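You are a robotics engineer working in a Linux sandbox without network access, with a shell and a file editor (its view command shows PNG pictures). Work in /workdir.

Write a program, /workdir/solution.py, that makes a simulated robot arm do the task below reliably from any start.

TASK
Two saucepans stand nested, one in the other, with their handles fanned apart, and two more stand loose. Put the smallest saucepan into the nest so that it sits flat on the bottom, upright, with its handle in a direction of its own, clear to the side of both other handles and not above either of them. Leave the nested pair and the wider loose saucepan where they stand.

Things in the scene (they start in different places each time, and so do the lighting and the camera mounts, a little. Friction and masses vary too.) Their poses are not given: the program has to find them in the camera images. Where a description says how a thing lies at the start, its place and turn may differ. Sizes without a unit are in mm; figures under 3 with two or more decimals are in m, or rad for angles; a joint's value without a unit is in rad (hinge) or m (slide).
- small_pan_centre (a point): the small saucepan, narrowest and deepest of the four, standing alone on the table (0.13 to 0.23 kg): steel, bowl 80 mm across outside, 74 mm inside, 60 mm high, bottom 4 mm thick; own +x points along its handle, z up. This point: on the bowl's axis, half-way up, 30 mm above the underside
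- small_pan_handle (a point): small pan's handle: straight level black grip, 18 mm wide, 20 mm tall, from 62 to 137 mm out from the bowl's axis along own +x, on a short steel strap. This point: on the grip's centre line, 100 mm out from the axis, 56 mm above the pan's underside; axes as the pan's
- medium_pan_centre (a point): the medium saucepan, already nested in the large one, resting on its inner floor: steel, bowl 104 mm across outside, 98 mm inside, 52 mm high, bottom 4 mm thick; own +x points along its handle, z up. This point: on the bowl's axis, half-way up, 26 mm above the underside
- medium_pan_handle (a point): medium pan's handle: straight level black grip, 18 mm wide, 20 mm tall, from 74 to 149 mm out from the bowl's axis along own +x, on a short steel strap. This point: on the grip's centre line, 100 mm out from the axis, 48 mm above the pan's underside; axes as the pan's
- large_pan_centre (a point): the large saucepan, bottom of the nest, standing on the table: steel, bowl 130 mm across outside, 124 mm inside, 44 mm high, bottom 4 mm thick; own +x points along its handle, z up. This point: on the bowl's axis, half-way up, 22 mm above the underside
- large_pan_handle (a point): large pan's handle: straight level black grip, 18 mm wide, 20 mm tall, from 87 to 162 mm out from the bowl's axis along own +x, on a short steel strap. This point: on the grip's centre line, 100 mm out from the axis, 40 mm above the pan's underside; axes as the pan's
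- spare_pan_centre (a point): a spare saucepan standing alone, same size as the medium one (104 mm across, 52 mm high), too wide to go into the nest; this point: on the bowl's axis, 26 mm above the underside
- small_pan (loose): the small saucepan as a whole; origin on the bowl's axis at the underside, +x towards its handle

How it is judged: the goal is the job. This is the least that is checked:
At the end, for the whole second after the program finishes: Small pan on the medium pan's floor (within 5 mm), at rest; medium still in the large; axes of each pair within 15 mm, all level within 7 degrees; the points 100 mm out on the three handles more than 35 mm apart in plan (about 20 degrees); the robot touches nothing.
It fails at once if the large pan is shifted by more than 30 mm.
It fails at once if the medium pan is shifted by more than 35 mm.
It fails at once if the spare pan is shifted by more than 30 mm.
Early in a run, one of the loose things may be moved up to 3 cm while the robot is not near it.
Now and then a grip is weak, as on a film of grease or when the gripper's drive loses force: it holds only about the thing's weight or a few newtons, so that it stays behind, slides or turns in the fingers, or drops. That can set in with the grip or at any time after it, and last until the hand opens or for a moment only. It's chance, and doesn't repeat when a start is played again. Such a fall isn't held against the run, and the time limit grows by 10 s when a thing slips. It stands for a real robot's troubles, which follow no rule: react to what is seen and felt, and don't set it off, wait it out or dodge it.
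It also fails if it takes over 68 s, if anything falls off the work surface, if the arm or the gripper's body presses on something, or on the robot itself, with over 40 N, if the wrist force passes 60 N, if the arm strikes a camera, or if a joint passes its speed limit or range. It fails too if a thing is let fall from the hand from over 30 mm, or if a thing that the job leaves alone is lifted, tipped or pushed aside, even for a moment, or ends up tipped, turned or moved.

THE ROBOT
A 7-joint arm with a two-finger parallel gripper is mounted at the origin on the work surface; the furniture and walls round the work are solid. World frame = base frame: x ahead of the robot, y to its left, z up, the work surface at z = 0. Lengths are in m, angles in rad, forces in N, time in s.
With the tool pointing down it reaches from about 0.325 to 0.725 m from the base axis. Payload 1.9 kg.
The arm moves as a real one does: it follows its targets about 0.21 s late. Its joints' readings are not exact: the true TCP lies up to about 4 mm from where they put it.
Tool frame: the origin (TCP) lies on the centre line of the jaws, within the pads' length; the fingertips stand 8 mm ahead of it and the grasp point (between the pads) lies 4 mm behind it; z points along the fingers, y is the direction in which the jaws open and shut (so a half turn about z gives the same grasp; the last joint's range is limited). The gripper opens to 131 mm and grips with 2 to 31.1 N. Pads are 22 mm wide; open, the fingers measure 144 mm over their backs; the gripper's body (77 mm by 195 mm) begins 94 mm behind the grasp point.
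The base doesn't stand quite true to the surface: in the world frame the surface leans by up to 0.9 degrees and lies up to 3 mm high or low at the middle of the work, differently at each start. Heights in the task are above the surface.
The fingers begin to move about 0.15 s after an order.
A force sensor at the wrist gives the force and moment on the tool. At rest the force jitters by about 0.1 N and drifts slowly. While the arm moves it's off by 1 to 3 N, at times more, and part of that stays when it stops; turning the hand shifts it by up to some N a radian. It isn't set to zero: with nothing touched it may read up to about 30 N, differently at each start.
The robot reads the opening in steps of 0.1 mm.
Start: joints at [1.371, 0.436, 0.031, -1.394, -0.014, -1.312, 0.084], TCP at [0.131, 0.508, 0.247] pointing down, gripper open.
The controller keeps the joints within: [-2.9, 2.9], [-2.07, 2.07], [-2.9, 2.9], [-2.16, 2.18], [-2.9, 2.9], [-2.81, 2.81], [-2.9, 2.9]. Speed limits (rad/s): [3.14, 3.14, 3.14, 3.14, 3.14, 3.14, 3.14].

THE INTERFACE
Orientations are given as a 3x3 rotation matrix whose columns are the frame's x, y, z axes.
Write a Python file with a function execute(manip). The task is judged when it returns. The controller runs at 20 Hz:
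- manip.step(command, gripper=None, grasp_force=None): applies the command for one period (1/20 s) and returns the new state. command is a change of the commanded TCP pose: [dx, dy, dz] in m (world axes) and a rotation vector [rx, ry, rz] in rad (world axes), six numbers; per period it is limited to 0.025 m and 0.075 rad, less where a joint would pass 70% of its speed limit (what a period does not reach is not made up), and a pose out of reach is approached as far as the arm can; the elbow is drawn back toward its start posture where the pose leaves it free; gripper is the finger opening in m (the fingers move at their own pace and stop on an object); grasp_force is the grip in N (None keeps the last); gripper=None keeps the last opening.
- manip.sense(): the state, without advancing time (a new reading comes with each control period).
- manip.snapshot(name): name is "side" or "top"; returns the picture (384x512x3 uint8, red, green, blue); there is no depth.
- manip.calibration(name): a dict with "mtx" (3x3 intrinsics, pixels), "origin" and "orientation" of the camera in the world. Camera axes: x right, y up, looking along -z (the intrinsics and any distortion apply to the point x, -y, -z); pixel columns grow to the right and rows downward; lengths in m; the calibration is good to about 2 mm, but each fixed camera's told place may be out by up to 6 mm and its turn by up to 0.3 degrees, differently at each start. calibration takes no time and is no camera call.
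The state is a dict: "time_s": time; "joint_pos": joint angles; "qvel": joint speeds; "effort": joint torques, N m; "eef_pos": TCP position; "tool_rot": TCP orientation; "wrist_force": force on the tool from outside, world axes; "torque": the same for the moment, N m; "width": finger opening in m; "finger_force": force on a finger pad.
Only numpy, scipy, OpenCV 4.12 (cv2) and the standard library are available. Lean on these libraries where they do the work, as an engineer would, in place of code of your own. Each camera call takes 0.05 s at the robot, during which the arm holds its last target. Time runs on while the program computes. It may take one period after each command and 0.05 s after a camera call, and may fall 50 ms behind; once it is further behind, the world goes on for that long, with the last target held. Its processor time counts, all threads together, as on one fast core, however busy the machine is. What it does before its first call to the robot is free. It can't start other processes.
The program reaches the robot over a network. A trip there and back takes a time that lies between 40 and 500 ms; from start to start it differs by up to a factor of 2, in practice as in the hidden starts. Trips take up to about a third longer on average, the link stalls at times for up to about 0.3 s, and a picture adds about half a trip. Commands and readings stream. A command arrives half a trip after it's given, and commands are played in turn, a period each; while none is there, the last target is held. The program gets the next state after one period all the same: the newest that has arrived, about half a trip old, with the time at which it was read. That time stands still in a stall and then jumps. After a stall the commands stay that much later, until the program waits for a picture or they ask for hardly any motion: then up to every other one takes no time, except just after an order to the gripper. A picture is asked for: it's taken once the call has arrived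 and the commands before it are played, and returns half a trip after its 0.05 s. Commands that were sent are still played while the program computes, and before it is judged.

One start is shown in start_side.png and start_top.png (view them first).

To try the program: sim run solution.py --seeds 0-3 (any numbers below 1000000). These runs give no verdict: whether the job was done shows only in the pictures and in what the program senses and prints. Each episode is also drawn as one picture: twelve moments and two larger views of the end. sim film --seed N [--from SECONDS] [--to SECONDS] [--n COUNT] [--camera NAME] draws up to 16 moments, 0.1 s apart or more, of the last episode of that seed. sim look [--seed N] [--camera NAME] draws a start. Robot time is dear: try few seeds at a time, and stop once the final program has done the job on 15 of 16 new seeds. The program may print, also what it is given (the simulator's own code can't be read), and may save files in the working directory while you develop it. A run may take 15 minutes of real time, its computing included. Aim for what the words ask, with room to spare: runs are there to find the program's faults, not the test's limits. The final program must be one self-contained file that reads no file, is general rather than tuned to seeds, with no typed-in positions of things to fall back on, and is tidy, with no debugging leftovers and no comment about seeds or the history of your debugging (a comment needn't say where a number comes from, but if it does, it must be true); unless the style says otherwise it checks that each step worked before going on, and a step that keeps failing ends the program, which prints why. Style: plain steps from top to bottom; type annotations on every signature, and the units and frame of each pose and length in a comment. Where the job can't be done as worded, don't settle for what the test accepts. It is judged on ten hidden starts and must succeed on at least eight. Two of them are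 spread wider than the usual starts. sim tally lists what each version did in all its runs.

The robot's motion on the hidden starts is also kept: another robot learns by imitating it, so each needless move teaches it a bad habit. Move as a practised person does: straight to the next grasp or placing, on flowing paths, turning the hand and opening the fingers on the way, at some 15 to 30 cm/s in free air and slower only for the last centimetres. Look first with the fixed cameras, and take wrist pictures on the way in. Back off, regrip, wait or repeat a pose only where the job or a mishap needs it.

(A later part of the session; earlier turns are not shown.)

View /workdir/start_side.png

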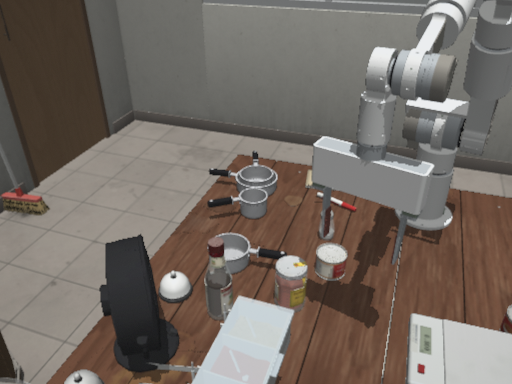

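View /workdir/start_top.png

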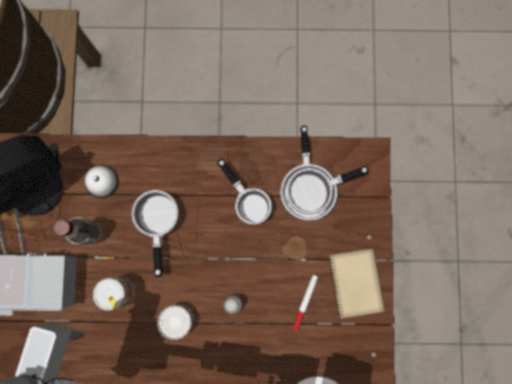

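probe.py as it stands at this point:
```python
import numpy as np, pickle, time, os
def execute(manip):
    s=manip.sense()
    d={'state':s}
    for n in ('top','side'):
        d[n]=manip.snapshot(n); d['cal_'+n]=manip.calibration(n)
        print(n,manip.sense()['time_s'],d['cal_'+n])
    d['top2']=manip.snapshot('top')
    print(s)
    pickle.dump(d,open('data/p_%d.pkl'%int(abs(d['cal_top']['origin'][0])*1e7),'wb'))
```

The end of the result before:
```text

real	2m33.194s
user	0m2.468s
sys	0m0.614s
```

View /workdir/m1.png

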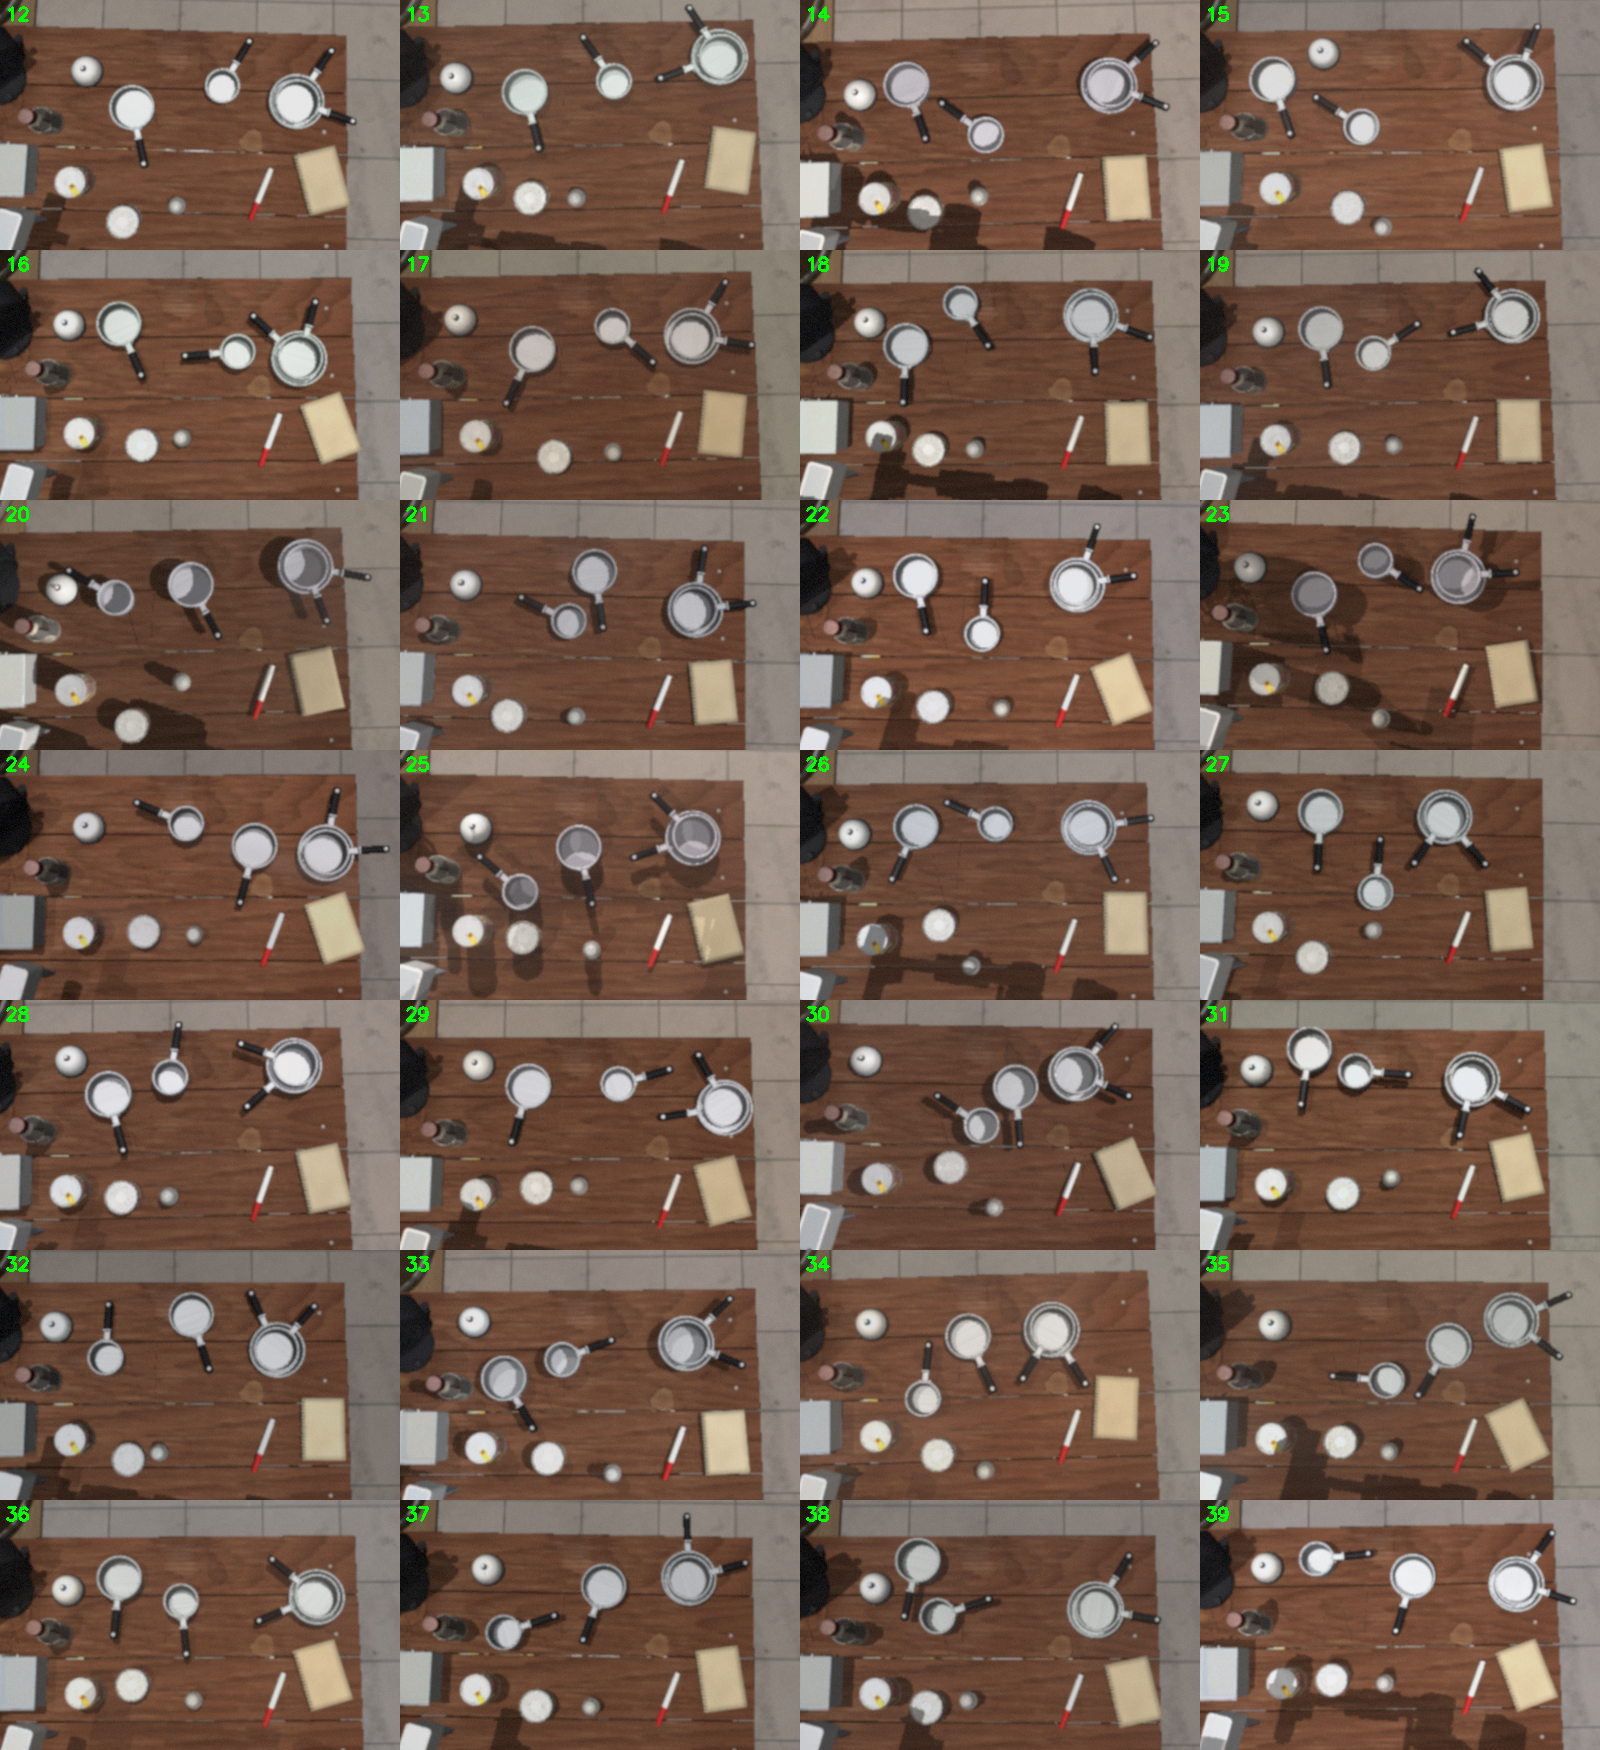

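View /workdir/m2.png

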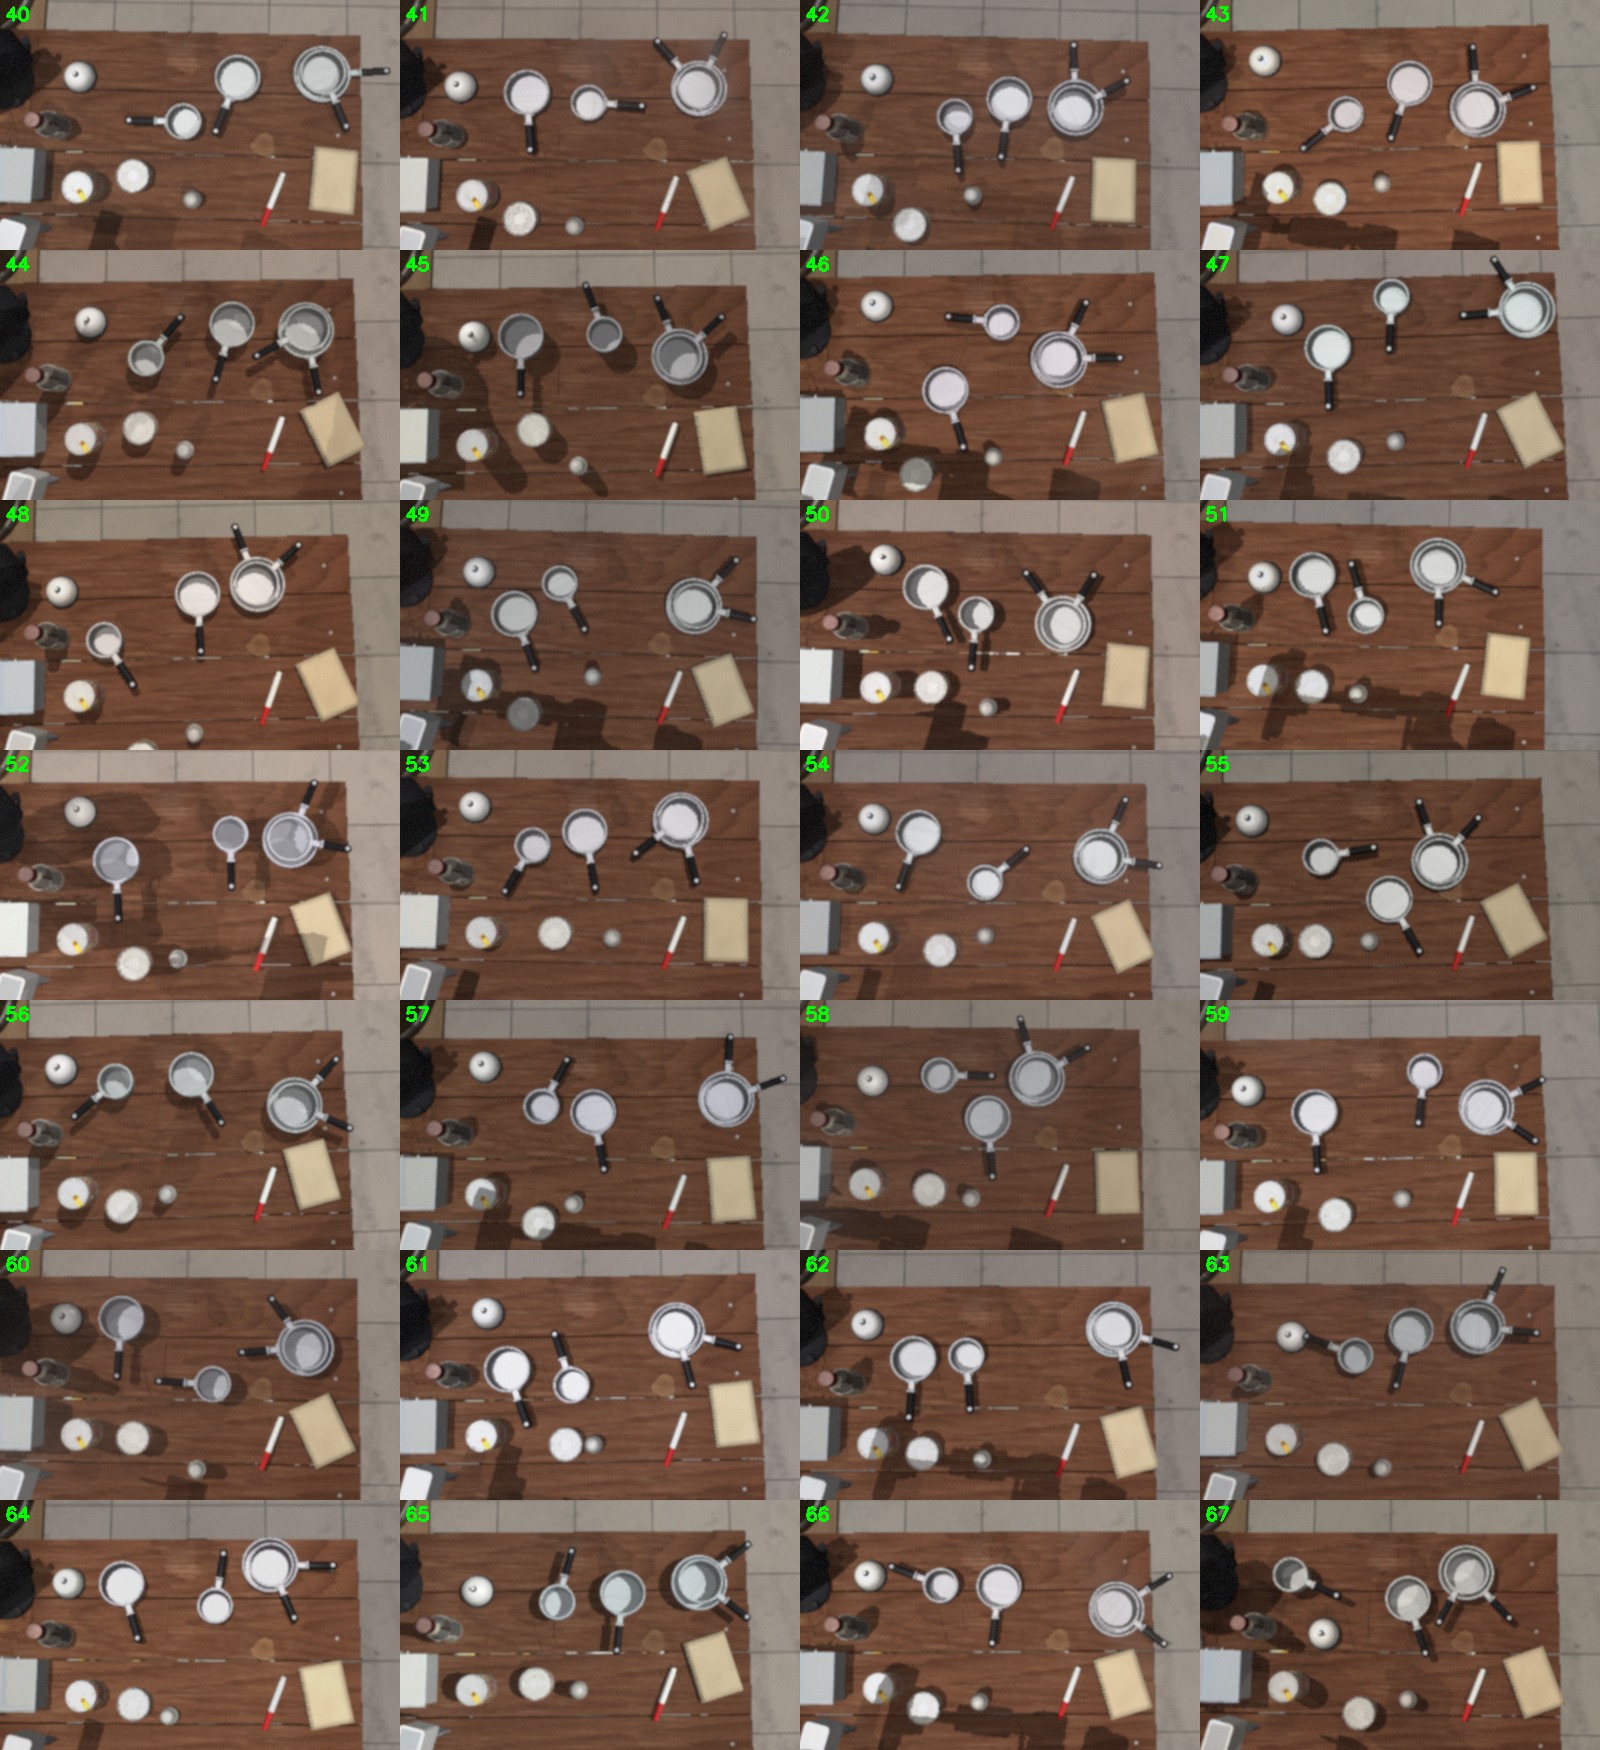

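```bash
cd /workdir; mv data/p_3344940.pkl data/s0.pkl; mv data/p_3508646.pkl data/s1.pkl; mv data/p_3165117.pkl data/s2.pkl; mv data/p_3148090.pkl data/s3.pkl
for s in 8 20 23 25 52; do sim run probe.py --seeds $s | grep -E "^seed|top 0|side 0" | cut -c1-30; mv data/p_*.pkl data/s$s.pkl; done
python3 -c "
import cv2,numpy as np,pickle,scipy
print(scipy.__version__,np.__version__)
f=lambda x,k:cv2.resize(x[...,::-1],None,fx=k,fy=k,interpolation=cv2.INTER_CUBIC)
D=[pickle.load(open(f'data/s{s}.pkl','rb')) for s in (20,23,25,52)]
a=[f(d['side'][135:305,170:330],5) for d in D]
cv2.imwrite('m1.png',np.vstack([np.hstack(a[:2]),np.hstack(a[2:])]))
d=pickle.load(open('data/s0.pkl','rb'))
def ray(c,u,v):
    r=np.linalg.inv(c['mtx'])@[u,v,1]; r=c['orientation']@(r*[1,-1,-1]); return c['origin'],r/np.linalg.norm(r)
def tri(a,b):
    o1,r1=ray(d['cal_top'],*a);o2,r2=ray(d['cal_side'],*b)
    t=np.linalg.lstsq(np.c_[r1,-r2],o2-o1,rcond=None)[0];print(o1+t[0]*r1,o2+t[1]*r2)
tri((72,225),(208.5,246));tri((118,290),(286,269));tri((176,311),(319,259));tri((223,325),(339,229));tri((108,167),(158,275));tri((20,170),(114,248))
"
```

View /workdir/m1.png

```text
seed 8: ran (2.77 s)
    top 0.3583 {'mtx': array([
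    side 0.825 {'mtx': array([
seed 20: ran (2.59 s)
    top 0.325 {'mtx': array([[
    side 0.75 {'mtx': array([[
seed 23: ran (2.81 s)
    top 0.3667 {'mtx': array([
    side 0.8667 {'mtx': array(
seed 25: ran (2.45 s)
    top 0.275 {'mtx': array([[
    side 0.7083 {'mtx': array(
seed 52: ran (2.63 s)
    top 0.3083 {'mtx': array([
    side 0.8167 {'mtx': array(
1.16.1 2.3.5
[0.41466597 0.55091059 0.19680292] [0.40953349 0.54916867 0.19585448]
[0.27624187 0.47160622 0.11010563] [0.2691732  0.46991838 0.10999864]
[0.22627635 0.35008591 0.05458653] [0.21998888 0.3488232  0.05490923]
[0.19698288 0.23987689 0.07311804] [0.19348681 0.23925057 0.07344392]
[0.56363893 0.52082342 0.05144182] [0.55971693 0.51925501 0.05031743]
[0.52562111 0.65141285 0.23261064] [0.54604706 0.66139022 0.24045339]
```

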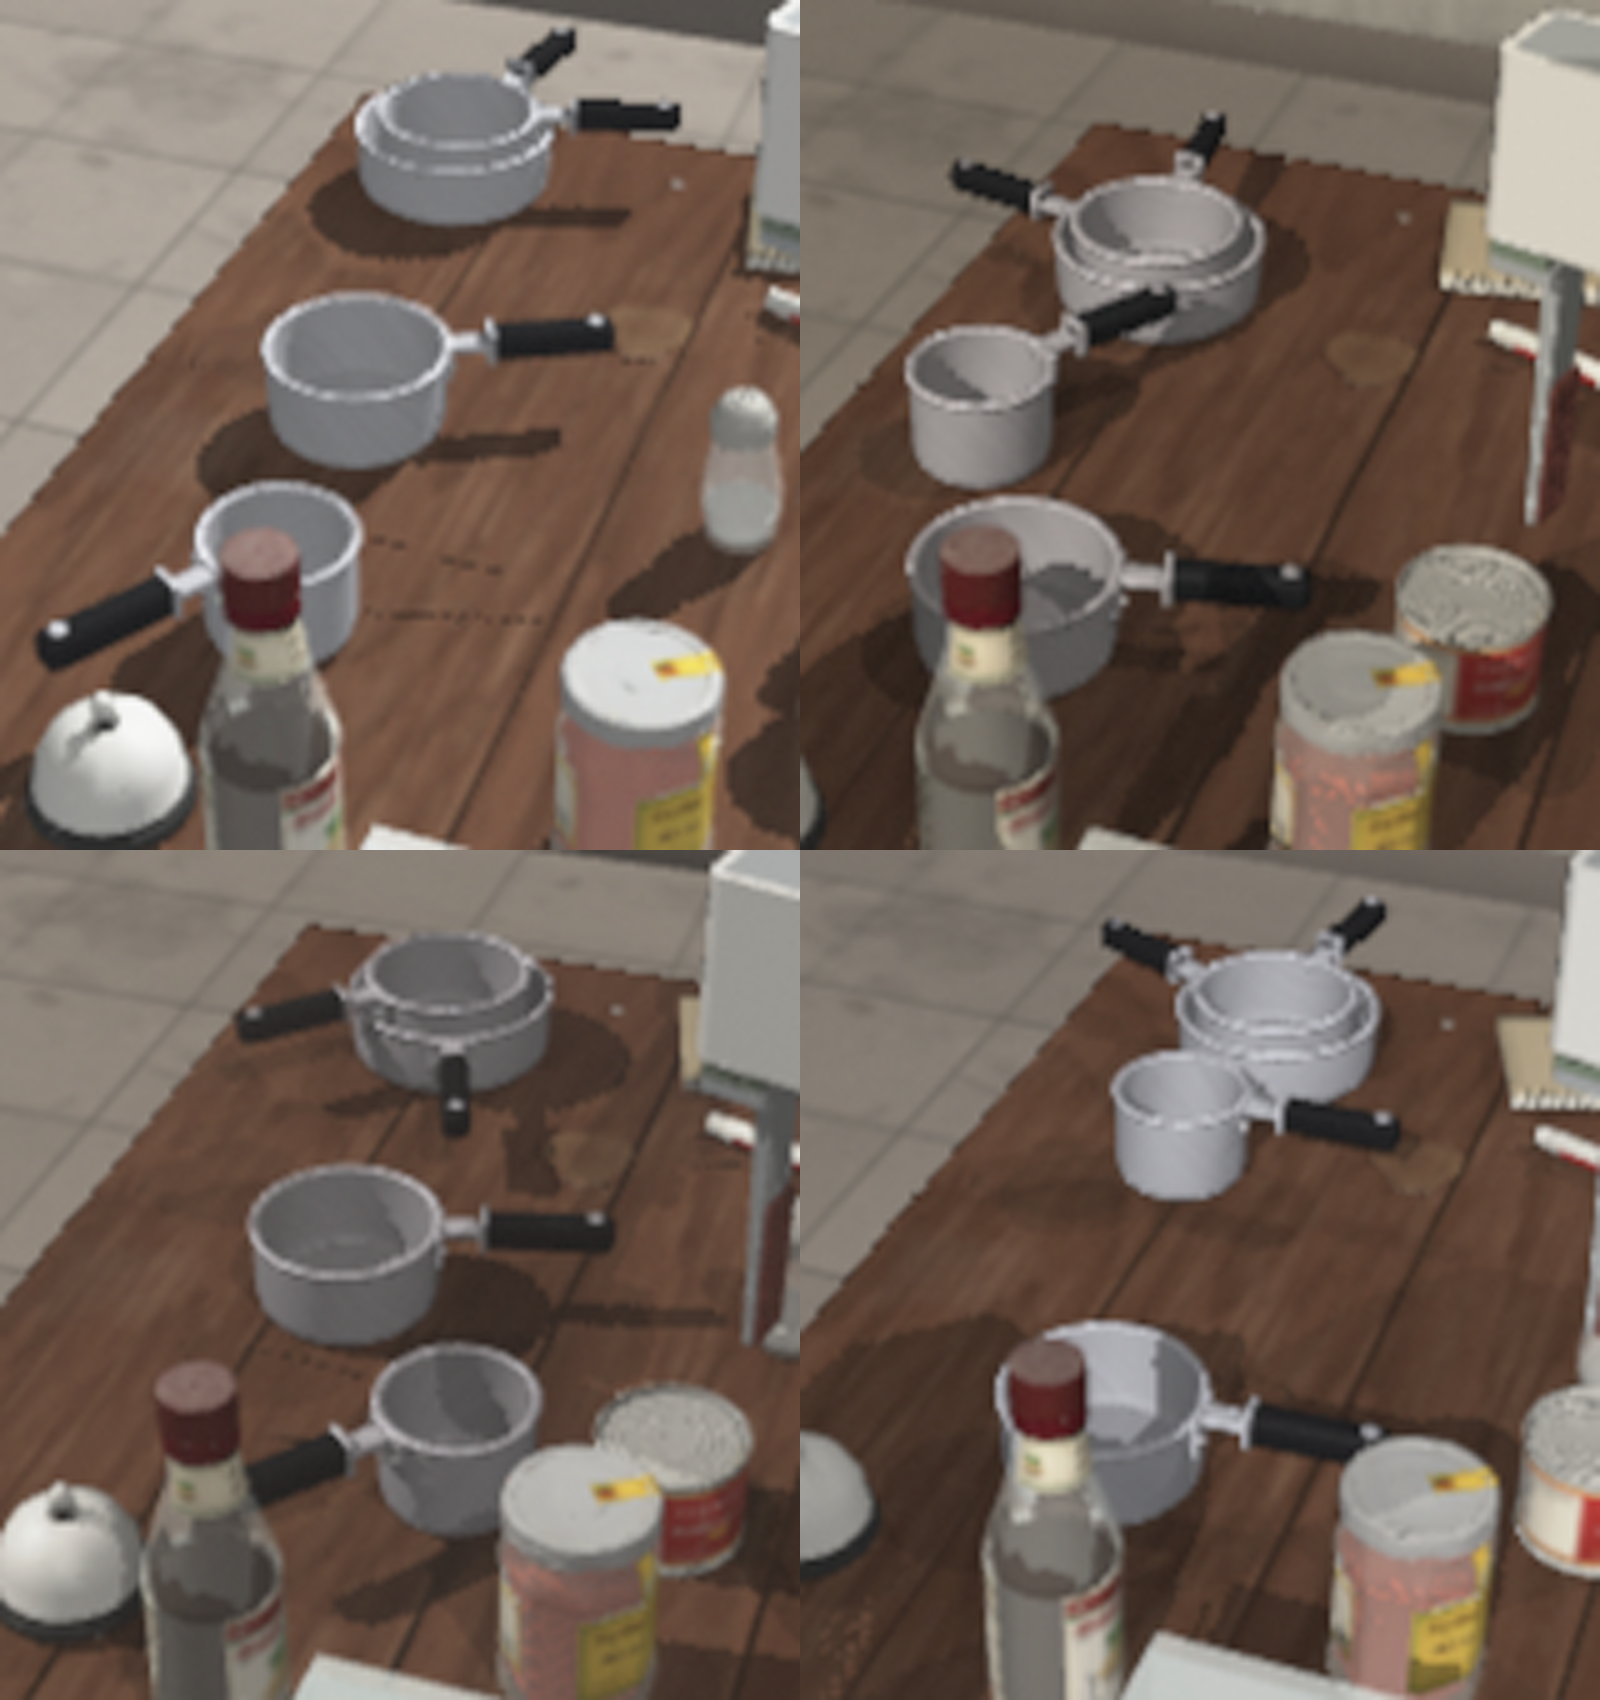

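```bash
cd /workdir; cat > vision.py <<'E'
from __future__ import annotations

from dataclasses import dataclass, replace
from typing import Any, Callable

import cv2
import numpy as np
from scipy.ndimage import maximum_filter
from scipy.spatial.transform import Rotation

cv2.setNumThreads(1)
UP = np.array([0.0, 0.0, 1.0])  # world


class StepFailed(Exception):
    """A step of the job could not be done; the message says why."""


# ---------------------------------------------------------------- pans


@dataclass(frozen=True)
class Pan:
    """A saucepan. Pan frame: origin on the bowl's axis at the underside, +x along the handle."""

    radius: float  # m, outside of the bowl
    height: float  # m, underside to rim
    pos: np.ndarray  # m, world: origin of the pan frame
    rot: np.ndarray  # 3x3, pan frame in the world

    @property
    def yaw(self) -> float:
        """Direction of the handle in plan (rad, world)."""
        return float(np.arctan2(self.rot[1, 0], self.rot[0, 0]))

    @property
    def tilt(self) -> float:
        """Angle (rad) between the bowl's axis and the vertical."""
        return float(np.arccos(np.clip(self.rot[2, 2], -1.0, 1.0)))

    def on_handle(self, out: float) -> np.ndarray:
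        """Point (m, world) of the handle's centre line, `out` m from the bowl's axis."""
        return self.pos + self.rot @ [out, 0.0, self.height - 0.004]


SMALL = Pan(0.040, 0.060, np.zeros(3), np.eye(3))
MEDIUM = Pan(0.052, 0.052, np.zeros(3), np.eye(3))
LARGE = Pan(0.065, 0.044, np.zeros(3), np.eye(3))
BOTTOM = 0.004  # m, thickness of every pan's bottom
GRIP_FROM, GRIP_TO = 0.022, 0.097  # m beyond the bowl's wall: ends of the black grip


def turn(yaw: float | np.ndarray) -> np.ndarray:
    """Rotation matrix (or matrices) of `yaw` rad about the vertical."""
    return Rotation.from_rotvec(np.multiply.outer(yaw, UP)).as_matrix()


def wrap(angle: float | np.ndarray) -> float | np.ndarray:
    """The same angle (rad) in [-pi, pi)."""
    return (angle + np.pi) % (2 * np.pi) - np.pi


# ---------------------------------------------------------------- seeing


class Camera:
    """A fixed camera and its latest picture."""

    def __init__(self, manip: Any, name: str, blur: float) -> None:
        calibration = manip.calibration(name)
        self.manip, self.name, self.blur = manip, name, blur  # blur: px
        self.origin = np.array(calibration["origin"], float)  # m, world
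        self.focal = float(calibration["mtx"][0][0])  # px
        axes = np.array(calibration["orientation"]) * [1, -1, -1]
        self.projection = np.array(calibration["mtx"]) @ axes.T  # world direction to px
        self.red = self.blue = np.zeros((1, 1), np.float32)

    def look(self) -> None:
        """Take a picture. Logarithms of the colours make contrasts independent of the light."""
        picture = cv2.GaussianBlur(np.float32(self.manip.snapshot(self.name)), (3, 3), self.blur)
        red, _, blue = cv2.split(picture)
        self.red, self.blue = cv2.log(red + 15), cv2.log(blue + 15)

    def project(self, points: np.ndarray) -> np.ndarray:
        """Pixels, as column + 1j * row, of points (m, world)."""
        seen = np.float32(points - self.origin) @ np.float32(self.projection.T)
        return (seen[..., 0] + 1j * seen[..., 1]) / seen[..., 2]


def sample(image: np.ndarray, pixels: np.ndarray) -> np.ndarray:
    """Values of the image at a 2-D array of pixels (column + 1j * row)."""
    return cv2.remap(image, np.float32(pixels.real), np.float32(pixels.imag), cv2.INTER_LINEAR,
                     borderMode=cv2.BORDER_REPLICATE)


def likeness(camera: Camera, pan: Pan, pos: np.ndarray, rot: np.ndarray) -> np.ndarray:
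    """How well the picture shows the pan at each of n poses (m and 3x3, world): about 0 to 1.

    The rim must be a thin bright line, and the grip a dark bar between bright steel parts.
    """
    around = np.linspace(0, 2 * np.pi, 40, endpoint=False)
    ring = np.c_[np.cos(around), np.sin(around), 0 * around] * (pan.radius + RIM_DR) + (pan.height + RIM_DZ) * UP
    out = pan.radius + np.r_[np.linspace(GRIP_FROM + 0.008, GRIP_TO - 0.018, 8), GRIP_FROM - 0.003, GRIP_TO - 0.009]
    bar = np.c_[out, 0 * out, np.full(10, pan.height - 0.004)]
    bar[-1, 2] += 0.010
    model = np.r_[ring, bar]  # m, pan frame: rim, grip, strap, rivet
    pixels = camera.project(model @ rot.transpose(0, 2, 1) + pos[:, None])
    rim, grip, steel = pixels[:, :40], pixels[:, 40:48], pixels[:, 48:]

    outward = 1j * (np.roll(rim, -1, 1) - np.roll(rim, 1, 1))
    outward *= 1.8 / (np.abs(outward) + 1e-6)  # px
    on_rim = sample(camera.blue, rim)
    outside = np.tanh((on_rim - sample(camera.blue, rim + outward)) / 0.5).mean(1)
    inside = np.tanh((on_rim - sample(camera.blue, rim - outward)) / 0.3).mean(1)

    across = 1j * (grip[:, -1:] - grip[:, :1])
    across *= camera.focal / np.linalg.norm(pos[0] - camera.origin) / (np.abs(across) + 1e-6)  # px/m
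    edges = sum(np.tanh((sample(camera.red, grip + 0.014 * side * across)
                         - sample(camera.red, grip + 0.005 * side * across)) / 0.7).mean(1) for side in (-1, 1)) / 2
    ends = np.tanh((sample(camera.blue, steel) - sample(camera.blue, grip[:, [0, -1]])) / 1.2).mean(1)
    return 0.3 * outside + 0.3 * inside + 0.25 * edges + 0.15 * ends

RIM_DR, RIM_DZ = -0.001, -0.001

def maximise(score: Callable[[np.ndarray], np.ndarray], spread: np.ndarray, count: int) -> tuple[np.ndarray, float]:
    """Cross-entropy search for the best offset within about +-spread, and its score."""
    rng = np.random.default_rng(0)
    tried = rng.uniform(-1, 1, (4 * count, len(spread)))
    tried[0] = 0
    scores = score(tried * spread)
    for _ in range(9):
        keep = np.argsort(-scores)[:max(10, count // 8)]
        fresh = tried[rng.choice(keep, count)] + 0.7 * tried[keep].std(0) * rng.normal(size=(count, len(spread)))
        fresh = np.clip(fresh, -1, 1)
        tried, scores = np.r_[tried[keep], fresh], np.r_[scores[keep], score(fresh * spread)]
    return tried[np.argmax(scores)] * spread, float(scores.max())


def fit(cameras: list[Camera], pan: Pan, shift: float, rise: float = 0.0,
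        swing: tuple[float, float, float] = (0.0, 0.0, 0.1), pivot: float = 0.0, count: int = 60) -> tuple[Pan, float]:
    """The pan's pose that best matches the pictures, and its likeness.

    Searched are +-shift m in plan, +-rise m in height, and +-swing rad about the pan's own axes
    through the point of the handle's line `pivot` m out.
    """
    centre = pan.on_handle(pivot)  # m, world
    lever = pan.rot.T @ (centre - pan.pos)  # m, pan frame

    def poses(offsets: np.ndarray) -> tuple[np.ndarray, np.ndarray]:
        rot = pan.rot @ Rotation.from_rotvec(offsets[:, 3:]).as_matrix()
        return centre + offsets[:, :3] - rot @ lever, rot

    def score(offsets: np.ndarray) -> np.ndarray:
        pos, rot = poses(offsets)
        return np.mean([likeness(camera, pan, pos, rot) for camera in cameras], axis=0)

    best, value = maximise(score, np.r_[shift, shift, rise, swing], count)
    pos, rot = poses(best[None])
    return replace(pan, pos=pos[0], rot=rot[0]), value


def find_rims(top: Camera, pan: Pan, count: int) -> list[Pan]:
    """Places on the table where the top picture shows a bright disc of the pan's size, best first."""
    cell = 0.003  # m
    xs, ys = np.arange(0.1, 0.9, cell), np.arange(-0.55, 0.75, cell)  # m, world: the field of view
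    corner = np.array([xs[0], ys[0], pan.height])  # m, world
    to_pixels = top.projection @ np.c_[[0, cell, 0], [cell, 0, 0], corner - top.origin]
    plan = cv2.warpPerspective(top.blue, to_pixels, (len(ys), len(xs)), flags=cv2.INTER_LINEAR | cv2.WARP_INVERSE_MAP,
                               borderMode=cv2.BORDER_REPLICATE)
    slope_u, slope_v = cv2.Sobel(plan, -1, 1, 0), cv2.Sobel(plan, -1, 0, 1)
    strength = cv2.magnitude(slope_u, slope_v) + 1.0
    v, u = np.mgrid[-25:26, -25:26]
    band = np.exp(-(np.hypot(u, v) - (pan.radius + 0.003) / cell) ** 2)
    votes = -cv2.filter2D(slope_u / strength, -1, band * u) - cv2.filter2D(slope_v / strength, -1, band * v)
    rows, columns = np.nonzero(votes == cv2.dilate(votes, np.ones((15, 15))))
    best = np.argsort(-votes[rows, columns])[:count]
    return [replace(pan, pos=np.array([xs[rows[i]], ys[columns[i]], 0.0])) for i in best]


def find_handle(cameras: list[Camera], pan: Pan, taken: float | None = None) -> tuple[Pan, float]:
    """The pan turned to where its handle shows, leaving out the direction `taken` (rad, world)."""
    yaws = np.linspace(-np.pi, np.pi, 144, endpoint=False)
    if taken is not None:
        yaws = yaws[np.abs(wrap(yaws - taken)) > 0.3]
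    rot = turn(yaws)
    scores = np.mean([likeness(camera, pan, pan.pos[None], rot) for camera in cameras], axis=0)
    return replace(pan, rot=rot[np.argmax(scores)]), float(scores.max())


def find_standing(top: Camera, pan: Pan, name: str, others: list[Pan]) -> Pan:
    """The pan of this size that stands upright on the table, apart from the others."""
    places = [place for place in find_rims(top, pan, 8)
              if all(np.linalg.norm(place.pos - other.pos) > other.radius for other in others)]
    guess, _ = max((find_handle([top], place) for place in places), key=lambda found: found[1])
    found, score = fit([top], guess, 0.005)
    SC.append(score)
    if score < 0.3:
        raise StepFailed(f"the {name} pan is not to be seen standing on the table")
    return found
SC=[]

def survey(top):
    large = find_standing(top, LARGE, "large", [])
    spare = find_standing(top, MEDIUM, "spare", [large])
    small = find_standing(top, SMALL, "small", [large, spare])
    inner = replace(MEDIUM, pos=large.pos + BOTTOM * UP)
    other = find_handle([top], inner, large.yaw)[0].rot
    options = [(fit([top], replace(large, rot=a), 0.002, swing=(0,0,.15), count=30), fit([top], replace(inner, rot=b), 0.011, swing=(0,0,.15))) for a, b in ((large.rot, other), (other, large.rot))]
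    (large, s1), (medium, s2) = max(options, key=lambda pair: pair[0][1] + pair[1][1])
    SC.extend([s1,s2])
    return large, medium, spare, small
E
cat > tv.py <<'E'
import pickle,time,sys,cv2,numpy as np, vision as V
from vision import *
np.set_printoptions(precision=3,suppress=True,linewidth=200)
class M:
    def __init__(s,d): s.d=d
    def calibration(s,n): return s.d['cal_'+n]
    def snapshot(s,n): return s.d[n]
def draw(img,cam,pans,k):
    im=cv2.resize(img[...,::-1],None,fx=k,fy=k,interpolation=cv2.INTER_CUBIC)
    a=np.linspace(0,6.283,24)
    for p,c in zip(pans,[(255,0,0),(0,255,0),(0,255,255),(0,0,255)]):
        pts=np.r_[np.c_[np.cos(a)*p.radius,np.sin(a)*p.radius,0*a+p.height]@p.rot.T+p.pos,[p.on_handle(p.radius+o) for o in (.022,.06,.097)]]
        for z in cam.project(pts): cv2.circle(im,(int((z.real+.5)*k),int((z.imag+.5)*k)),1,c,-1)
    return im
if __name__=='__main__':
  ims=[]
  d0=pickle.load(open('data/s0.pkl','rb'))
  for s in range(80):
    d=dict(d0,top=cv2.imread(f'looks/top_{s}.png')[...,::-1])
    t=time.process_time(); top=Camera(M(d),'top',.4); top.look(); SC.clear()
    try: P=survey(top)
    except StepFailed as e: print(s,e,SC); continue
    print(s,np.array(SC),(P[1].pos-P[0].pos)[:2]*1000,np.degrees(wrap(P[1].yaw-P[0].yaw)).round(),P[0].pos[:2],P[3].on_handle(.077)[:2],round(time.process_time()-t,3))
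    ims.append(draw(d['top'],top,P,1)[100:310,100:440])
  cv2.imwrite('m1.png',np.vstack([np.hstack(ims[5*i:5*i+5]) for i in range(8)]))
E
OPENBLAS_NUM_THREADS=1 python3 tv.py
```

View /workdir/m1.png

```text
0 [0.48  0.501 0.493 0.48  0.436] [ 2.38  -0.613] -65.0 [ 0.5   -0.069] [0.46  0.412] 0.088
1 [0.547 0.545 0.52  0.534 0.472] [-1.082 -1.345] -71.0 [ 0.509 -0.077] [0.469 0.083] 0.086
2 [0.578 0.535 0.551 0.531 0.522] [-0.39   1.348] -76.0 [ 0.534 -0.066] [0.422 0.39 ] 0.083
3 [0.426 0.486 0.469 0.426 0.352] [ 0.542 -1.194] -74.0 [ 0.54  -0.034] [0.488 0.459] 0.083
4 [0.548 0.525 0.541 0.548 0.47 ] [ 0.845 -0.03 ] -75.0 [ 0.443 -0.053] [0.457 0.136] 0.082
5 [0.516 0.517 0.523 0.516 0.415] [-1.492 -1.499] -77.0 [ 0.568 -0.06 ] [0.539 0.373] 0.082
6 [0.483 0.472 0.465 0.483 0.4  ] [-0.006  2.6  ] -71.0 [ 0.506 -0.011] [0.611 0.346] 0.084
7 [0.582 0.468 0.482 0.582 0.415] [0.897 1.123] -64.0 [ 0.598 -0.064] [0.595 0.185] 0.084
8 [0.554 0.53  0.518 0.554 0.439] [-1.711 -0.342] -70.0 [0.53  0.033] [0.451 0.406] 0.083
9 [0.549 0.518 0.543 0.549 0.468] [-2.844  0.597] -62.0 [ 0.536 -0.068] [0.376 0.272] 0.081
10 [0.488 0.462 0.49  0.488 0.408] [-1.689 -1.111] -64.0 [ 0.574 -0.025] [0.48  0.213] 0.083
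11 [0.58  0.594 0.586 0.58  0.523] [-1.548  2.257] -76.0 [0.507 0.074] [0.526 0.209] 0.081
12 [0.489 0.511 0.518 0.49  0.399] [-1.66  -0.235] -76.0 [ 0.484 -0.025] [0.585 0.112] 0.082
13 [0.455 0.456 0.456 0.455 0.38 ] [-1.53  -2.496] -77.0 [ 0.593 -0.082] [0.593 0.218] 0.083
14 [0.5   0.564 0.602 0.5   0.479] [ 0.422 -0.504] -66.0 [ 0.523 -0.056] [0.448 0.3  ] 0.084
15 [0.437 0.482 0.483 0.438 0.375] [ 1.761 -0.993] -72.0 [ 0.531 -0.07 ] [0.463 0.361] 0.083
16 [0.53  0.521 0.517 0.53  0.412] [ 1.865 -0.755] -63.0 [ 0.467 -0.031] [0.474 0.192] 0.088
17 [0.502 0.439 0.433 0.502 0.381] [-1.645 -0.105] -68.0 [ 0.522 -0.015] [0.491 0.12 ] 0.091
18 [0.45  0.456 0.489 0.45  0.373] [ 0.149 -2.47 ] -68.0 [ 0.571 -0.012] [0.535 0.258] 0.089
19 [0.523 0.461 0.471 0.523 0.435] [-1.155 -0.492] -68.0 [ 0.569 -0.065] [0.52  0.204] 0.085
20 [0.544 0.56  0.531 0.544 0.411] [-2.162  0.691] -61.0 [ 0.569 -0.048] [0.528 0.473] 0.083
21 [0.49  0.412 0.478 0.487 0.416] [0.769 2.711] -77.0 [ 0.464 -0.022] [0.469 0.347] 0.076
22 [0.541 0.495 0.509 0.541 0.435] [-0.036  3.019] -63.0 [0.524 0.021] [0.482 0.242] 0.08
23 [0.574 0.562 0.572 0.574 0.453] [1.063 1.867] -74.0 [0.544 0.066] [0.538 0.2  ] 0.085
24 [0.579 0.553 0.527 0.579 0.522] [-0.028 -0.01 ] -77.0 [ 0.482 -0.095] [0.578 0.311] 0.085
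25 [0.482 0.506 0.556 0.482 0.46 ] [ 2.133 -2.239] -64.0 [ 0.517 -0.017] [0.436 0.45 ] 0.084
26 [0.472 0.463 0.491 0.472 0.369] [ 0.591 -1.104] -75.0 [ 0.542 -0.006] [0.579 0.287] 0.084
27 [0.525 0.528 0.543 0.525 0.395] [-1.027 -3.045] -74.0 [0.568 0.098] [0.462 0.256] 0.087
28 [0.553 0.55  0.537 0.553 0.465] [ 2.158 -1.346] -62.0 [ 0.572 -0.02 ] [0.617 0.265] 0.085
29 [0.492 0.535 0.537 0.492 0.404] [ 2.741 -1.19 ] -70.0 [ 0.47  -0.093] [0.544 0.088] 0.088
30 [0.494 0.53  0.559 0.494 0.438] [2.497 0.76 ] -76.0 [0.551 0.024] [0.468 0.312] 0.086
31 [0.52  0.492 0.519 0.52  0.407] [-2.306  0.62 ] -69.0 [0.538 0.033] [0.549 0.234] 0.087
32 [0.597 0.559 0.561 0.597 0.474] [-0.462  2.754] -66.0 [0.488 0.021] [0.544 0.424] 0.082
33 [0.572 0.578 0.584 0.572 0.503] [-0.433 -0.719] -68.0 [ 0.504 -0.001] [0.491 0.223] 0.081
34 [0.489 0.467 0.507 0.489 0.416] [ 0.277 -1.13 ] -61.0 [0.537 0.082] [0.447 0.378] 0.084
35 [0.545 0.521 0.496 0.545 0.443] [-3.746  1.251] -62.0 [ 0.56  -0.061] [0.42  0.313] 0.081
36 [0.553 0.508 0.527 0.554 0.433] [-0.541  1.659] -63.0 [ 0.496 -0.074] [0.407 0.241] 0.084
37 [0.572 0.522 0.514 0.572 0.445] [-1.434 -0.189] -77.0 [ 0.541 -0.007] [0.431 0.358] 0.082
38 [0.447 0.516 0.506 0.447 0.411] [ 0.458 -3.793] -69.0 [ 0.465 -0.022] [0.47  0.279] 0.083
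39 [0.53  0.555 0.537 0.53  0.45 ] [0.271 1.017] -74.0 [ 0.526 -0.073] [0.591 0.329] 0.089
40 [0.499 0.459 0.492 0.499 0.418] [1.49  0.299] -72.0 [ 0.552 -0.087] [0.435 0.322] 0.083
41 [0.404 0.455 0.41  0.404 0.287] [1.591 0.859] -68.0 [ 0.517 -0.031] [0.472 0.156] 0.079
42 [0.551 0.462 0.495 0.551 0.41 ] [-2.044  2.57 ] -64.0 [0.47  0.026] [0.37  0.304] 0.085
43 [0.54  0.528 0.527 0.541 0.401] [ 0.182 -1.194] -73.0 [0.465 0.02 ] [0.403 0.391] 0.084
44 [0.544 0.547 0.553 0.544 0.468] [ 1.913 -1.962] -71.0 [ 0.537 -0.048] [0.525 0.283] 0.086
45 [0.569 0.576 0.566 0.57  0.494] [-0.239  1.87 ] -67.0 [0.472 0.016] [0.595 0.223] 0.083
46 [0.513 0.602 0.56  0.513 0.418] [ 0.976 -3.135] -64.0 [0.465 0.065] [0.559 0.278] 0.082
47 [0.521 0.504 0.519 0.521 0.437] [0.894 2.924] -63.0 [ 0.586 -0.099] [0.538 0.228] 0.082
48 [0.551 0.526 0.536 0.551 0.412] [-0.581  2.164] -69.0 [0.526 0.068] [0.328 0.386] 0.081
49 [0.492 0.513 0.526 0.492 0.419] [-1.111 -2.273] -61.0 [ 0.473 -0.019] [0.459 0.263] 0.082
50 [0.552 0.539 0.571 0.552 0.499] [-1.837 -0.28 ] -68.0 [0.43  0.056] [0.375 0.267] 0.081
51 [0.581 0.531 0.532 0.581 0.514] [-2.227 -1.094] -64.0 [0.571 0.115] [0.523 0.306] 0.083
52 [0.566 0.561 0.564 0.566 0.452] [0.834 2.387] -77.0 [ 0.512 -0.01 ] [0.447 0.132] 0.084
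53 [0.531 0.54  0.515 0.531 0.424] [2.056 0.038] -63.0 [0.561 0.012] [0.429 0.401] 0.082
54 [0.44  0.424 0.439 0.44  0.358] [-2.412  1.313] -75.0 [ 0.473 -0.035] [0.456 0.179] 0.082
55 [0.616 0.553 0.521 0.616 0.461] [-0.418  0.899] -63.0 [0.461 0.111] [0.482 0.317] 0.084
56 [0.516 0.521 0.55  0.516 0.448] [-1.003 -1.108] -72.0 [ 0.476 -0.02 ] [0.478 0.463] 0.08
57 [0.495 0.529 0.528 0.495 0.444] [-0.782 -1.95 ] -66.0 [ 0.49  -0.096] [0.537 0.307] 0.08
58 [0.467 0.496 0.524 0.468 0.363] [ 1.419 -1.482] -75.0 [0.539 0.117] [0.543 0.274] 0.077
59 [0.483 0.52  0.491 0.483 0.425] [-2.201  1.104] -61.0 [0.47  0.001] [0.479 0.154] 0.079
60 [0.545 0.535 0.522 0.545 0.473] [-0.461  2.543] -61.0 [ 0.494 -0.046] [0.409 0.251] 0.083
61 [0.483 0.51  0.494 0.483 0.429] [ 2.262 -0.266] -60.0 [0.536 0.022] [0.476 0.296] 0.086
62 [0.541 0.56  0.566 0.541 0.475] [ 2.176 -1.372] -62.0 [ 0.538 -0.067] [0.395 0.278] 0.079
63 [0.508 0.451 0.491 0.508 0.385] [-2.328 -0.541] -73.0 [0.544 0.019] [0.5   0.382] 0.082
64 [0.539 0.516 0.531 0.539 0.462] [-2.198 -1.148] -66.0 [0.573 0.038] [0.548 0.156] 0.08
65 [0.509 0.546 0.564 0.509 0.457] [ 1.703 -1.449] -78.0 [ 0.53  -0.032] [0.554 0.285] 0.078
66 [0.525 0.516 0.516 0.525 0.414] [1.189 1.507] -70.0 [ 0.466 -0.072] [0.548 0.418] 0.079
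67 [0.631 0.509 0.501 0.631 0.496] [-1.042  0.042] -71.0 [0.554 0.047] [0.513 0.397] 0.079
68 [0.505 0.482 0.511 0.505 0.384] [-1.    -2.587] -68.0 [0.541 0.015] [0.457 0.389] 0.076
69 [0.52  0.47  0.516 0.52  0.395] [1.256 0.205] -71.0 [0.562 0.007] [0.564 0.146] 0.081
70 [0.512 0.478 0.515 0.512 0.385] [-0.125 -0.951] -77.0 [ 0.543 -0.049] [0.585 0.37 ] 0.079
71 [0.454 0.445 0.457 0.454 0.316] [-2.326 -1.946] -75.0 [ 0.504 -0.014] [0.455 0.355] 0.078
72 [0.448 0.473 0.51  0.448 0.379] [ 0.496 -1.57 ] -77.0 [0.484 0.008] [0.457 0.386] 0.08
73 [0.526 0.491 0.569 0.526 0.462] [-2.617 -0.388] -75.0 [ 0.461 -0.031] [0.539 0.436] 0.077
74 [0.544 0.546 0.581 0.544 0.463] [ 0.436 -0.16 ] -64.0 [0.436 0.065] [0.539 0.275] 0.079
75 [0.463 0.458 0.478 0.463 0.377] [-1.311  2.45 ] -59.0 [ 0.499 -0.078] [0.536 0.376] 0.075
76 [0.544 0.559 0.611 0.544 0.48 ] [-0.302  2.553] -60.0 [0.572 0.049] [0.445 0.285] 0.077
77 [0.49  0.531 0.557 0.49  0.457] [ 0.327 -0.099] -76.0 [0.594 0.044] [0.399 0.302] 0.077
78 [0.564 0.54  0.532 0.564 0.426] [-0.58  -0.682] -72.0 [ 0.505 -0.04 ] [0.471 0.414] 0.076
79 [0.388 0.452 0.483 0.388 0.362] [ 1.667 -3.051] -70.0 [0.472 0.036] [0.445 0.292] 0.08
```

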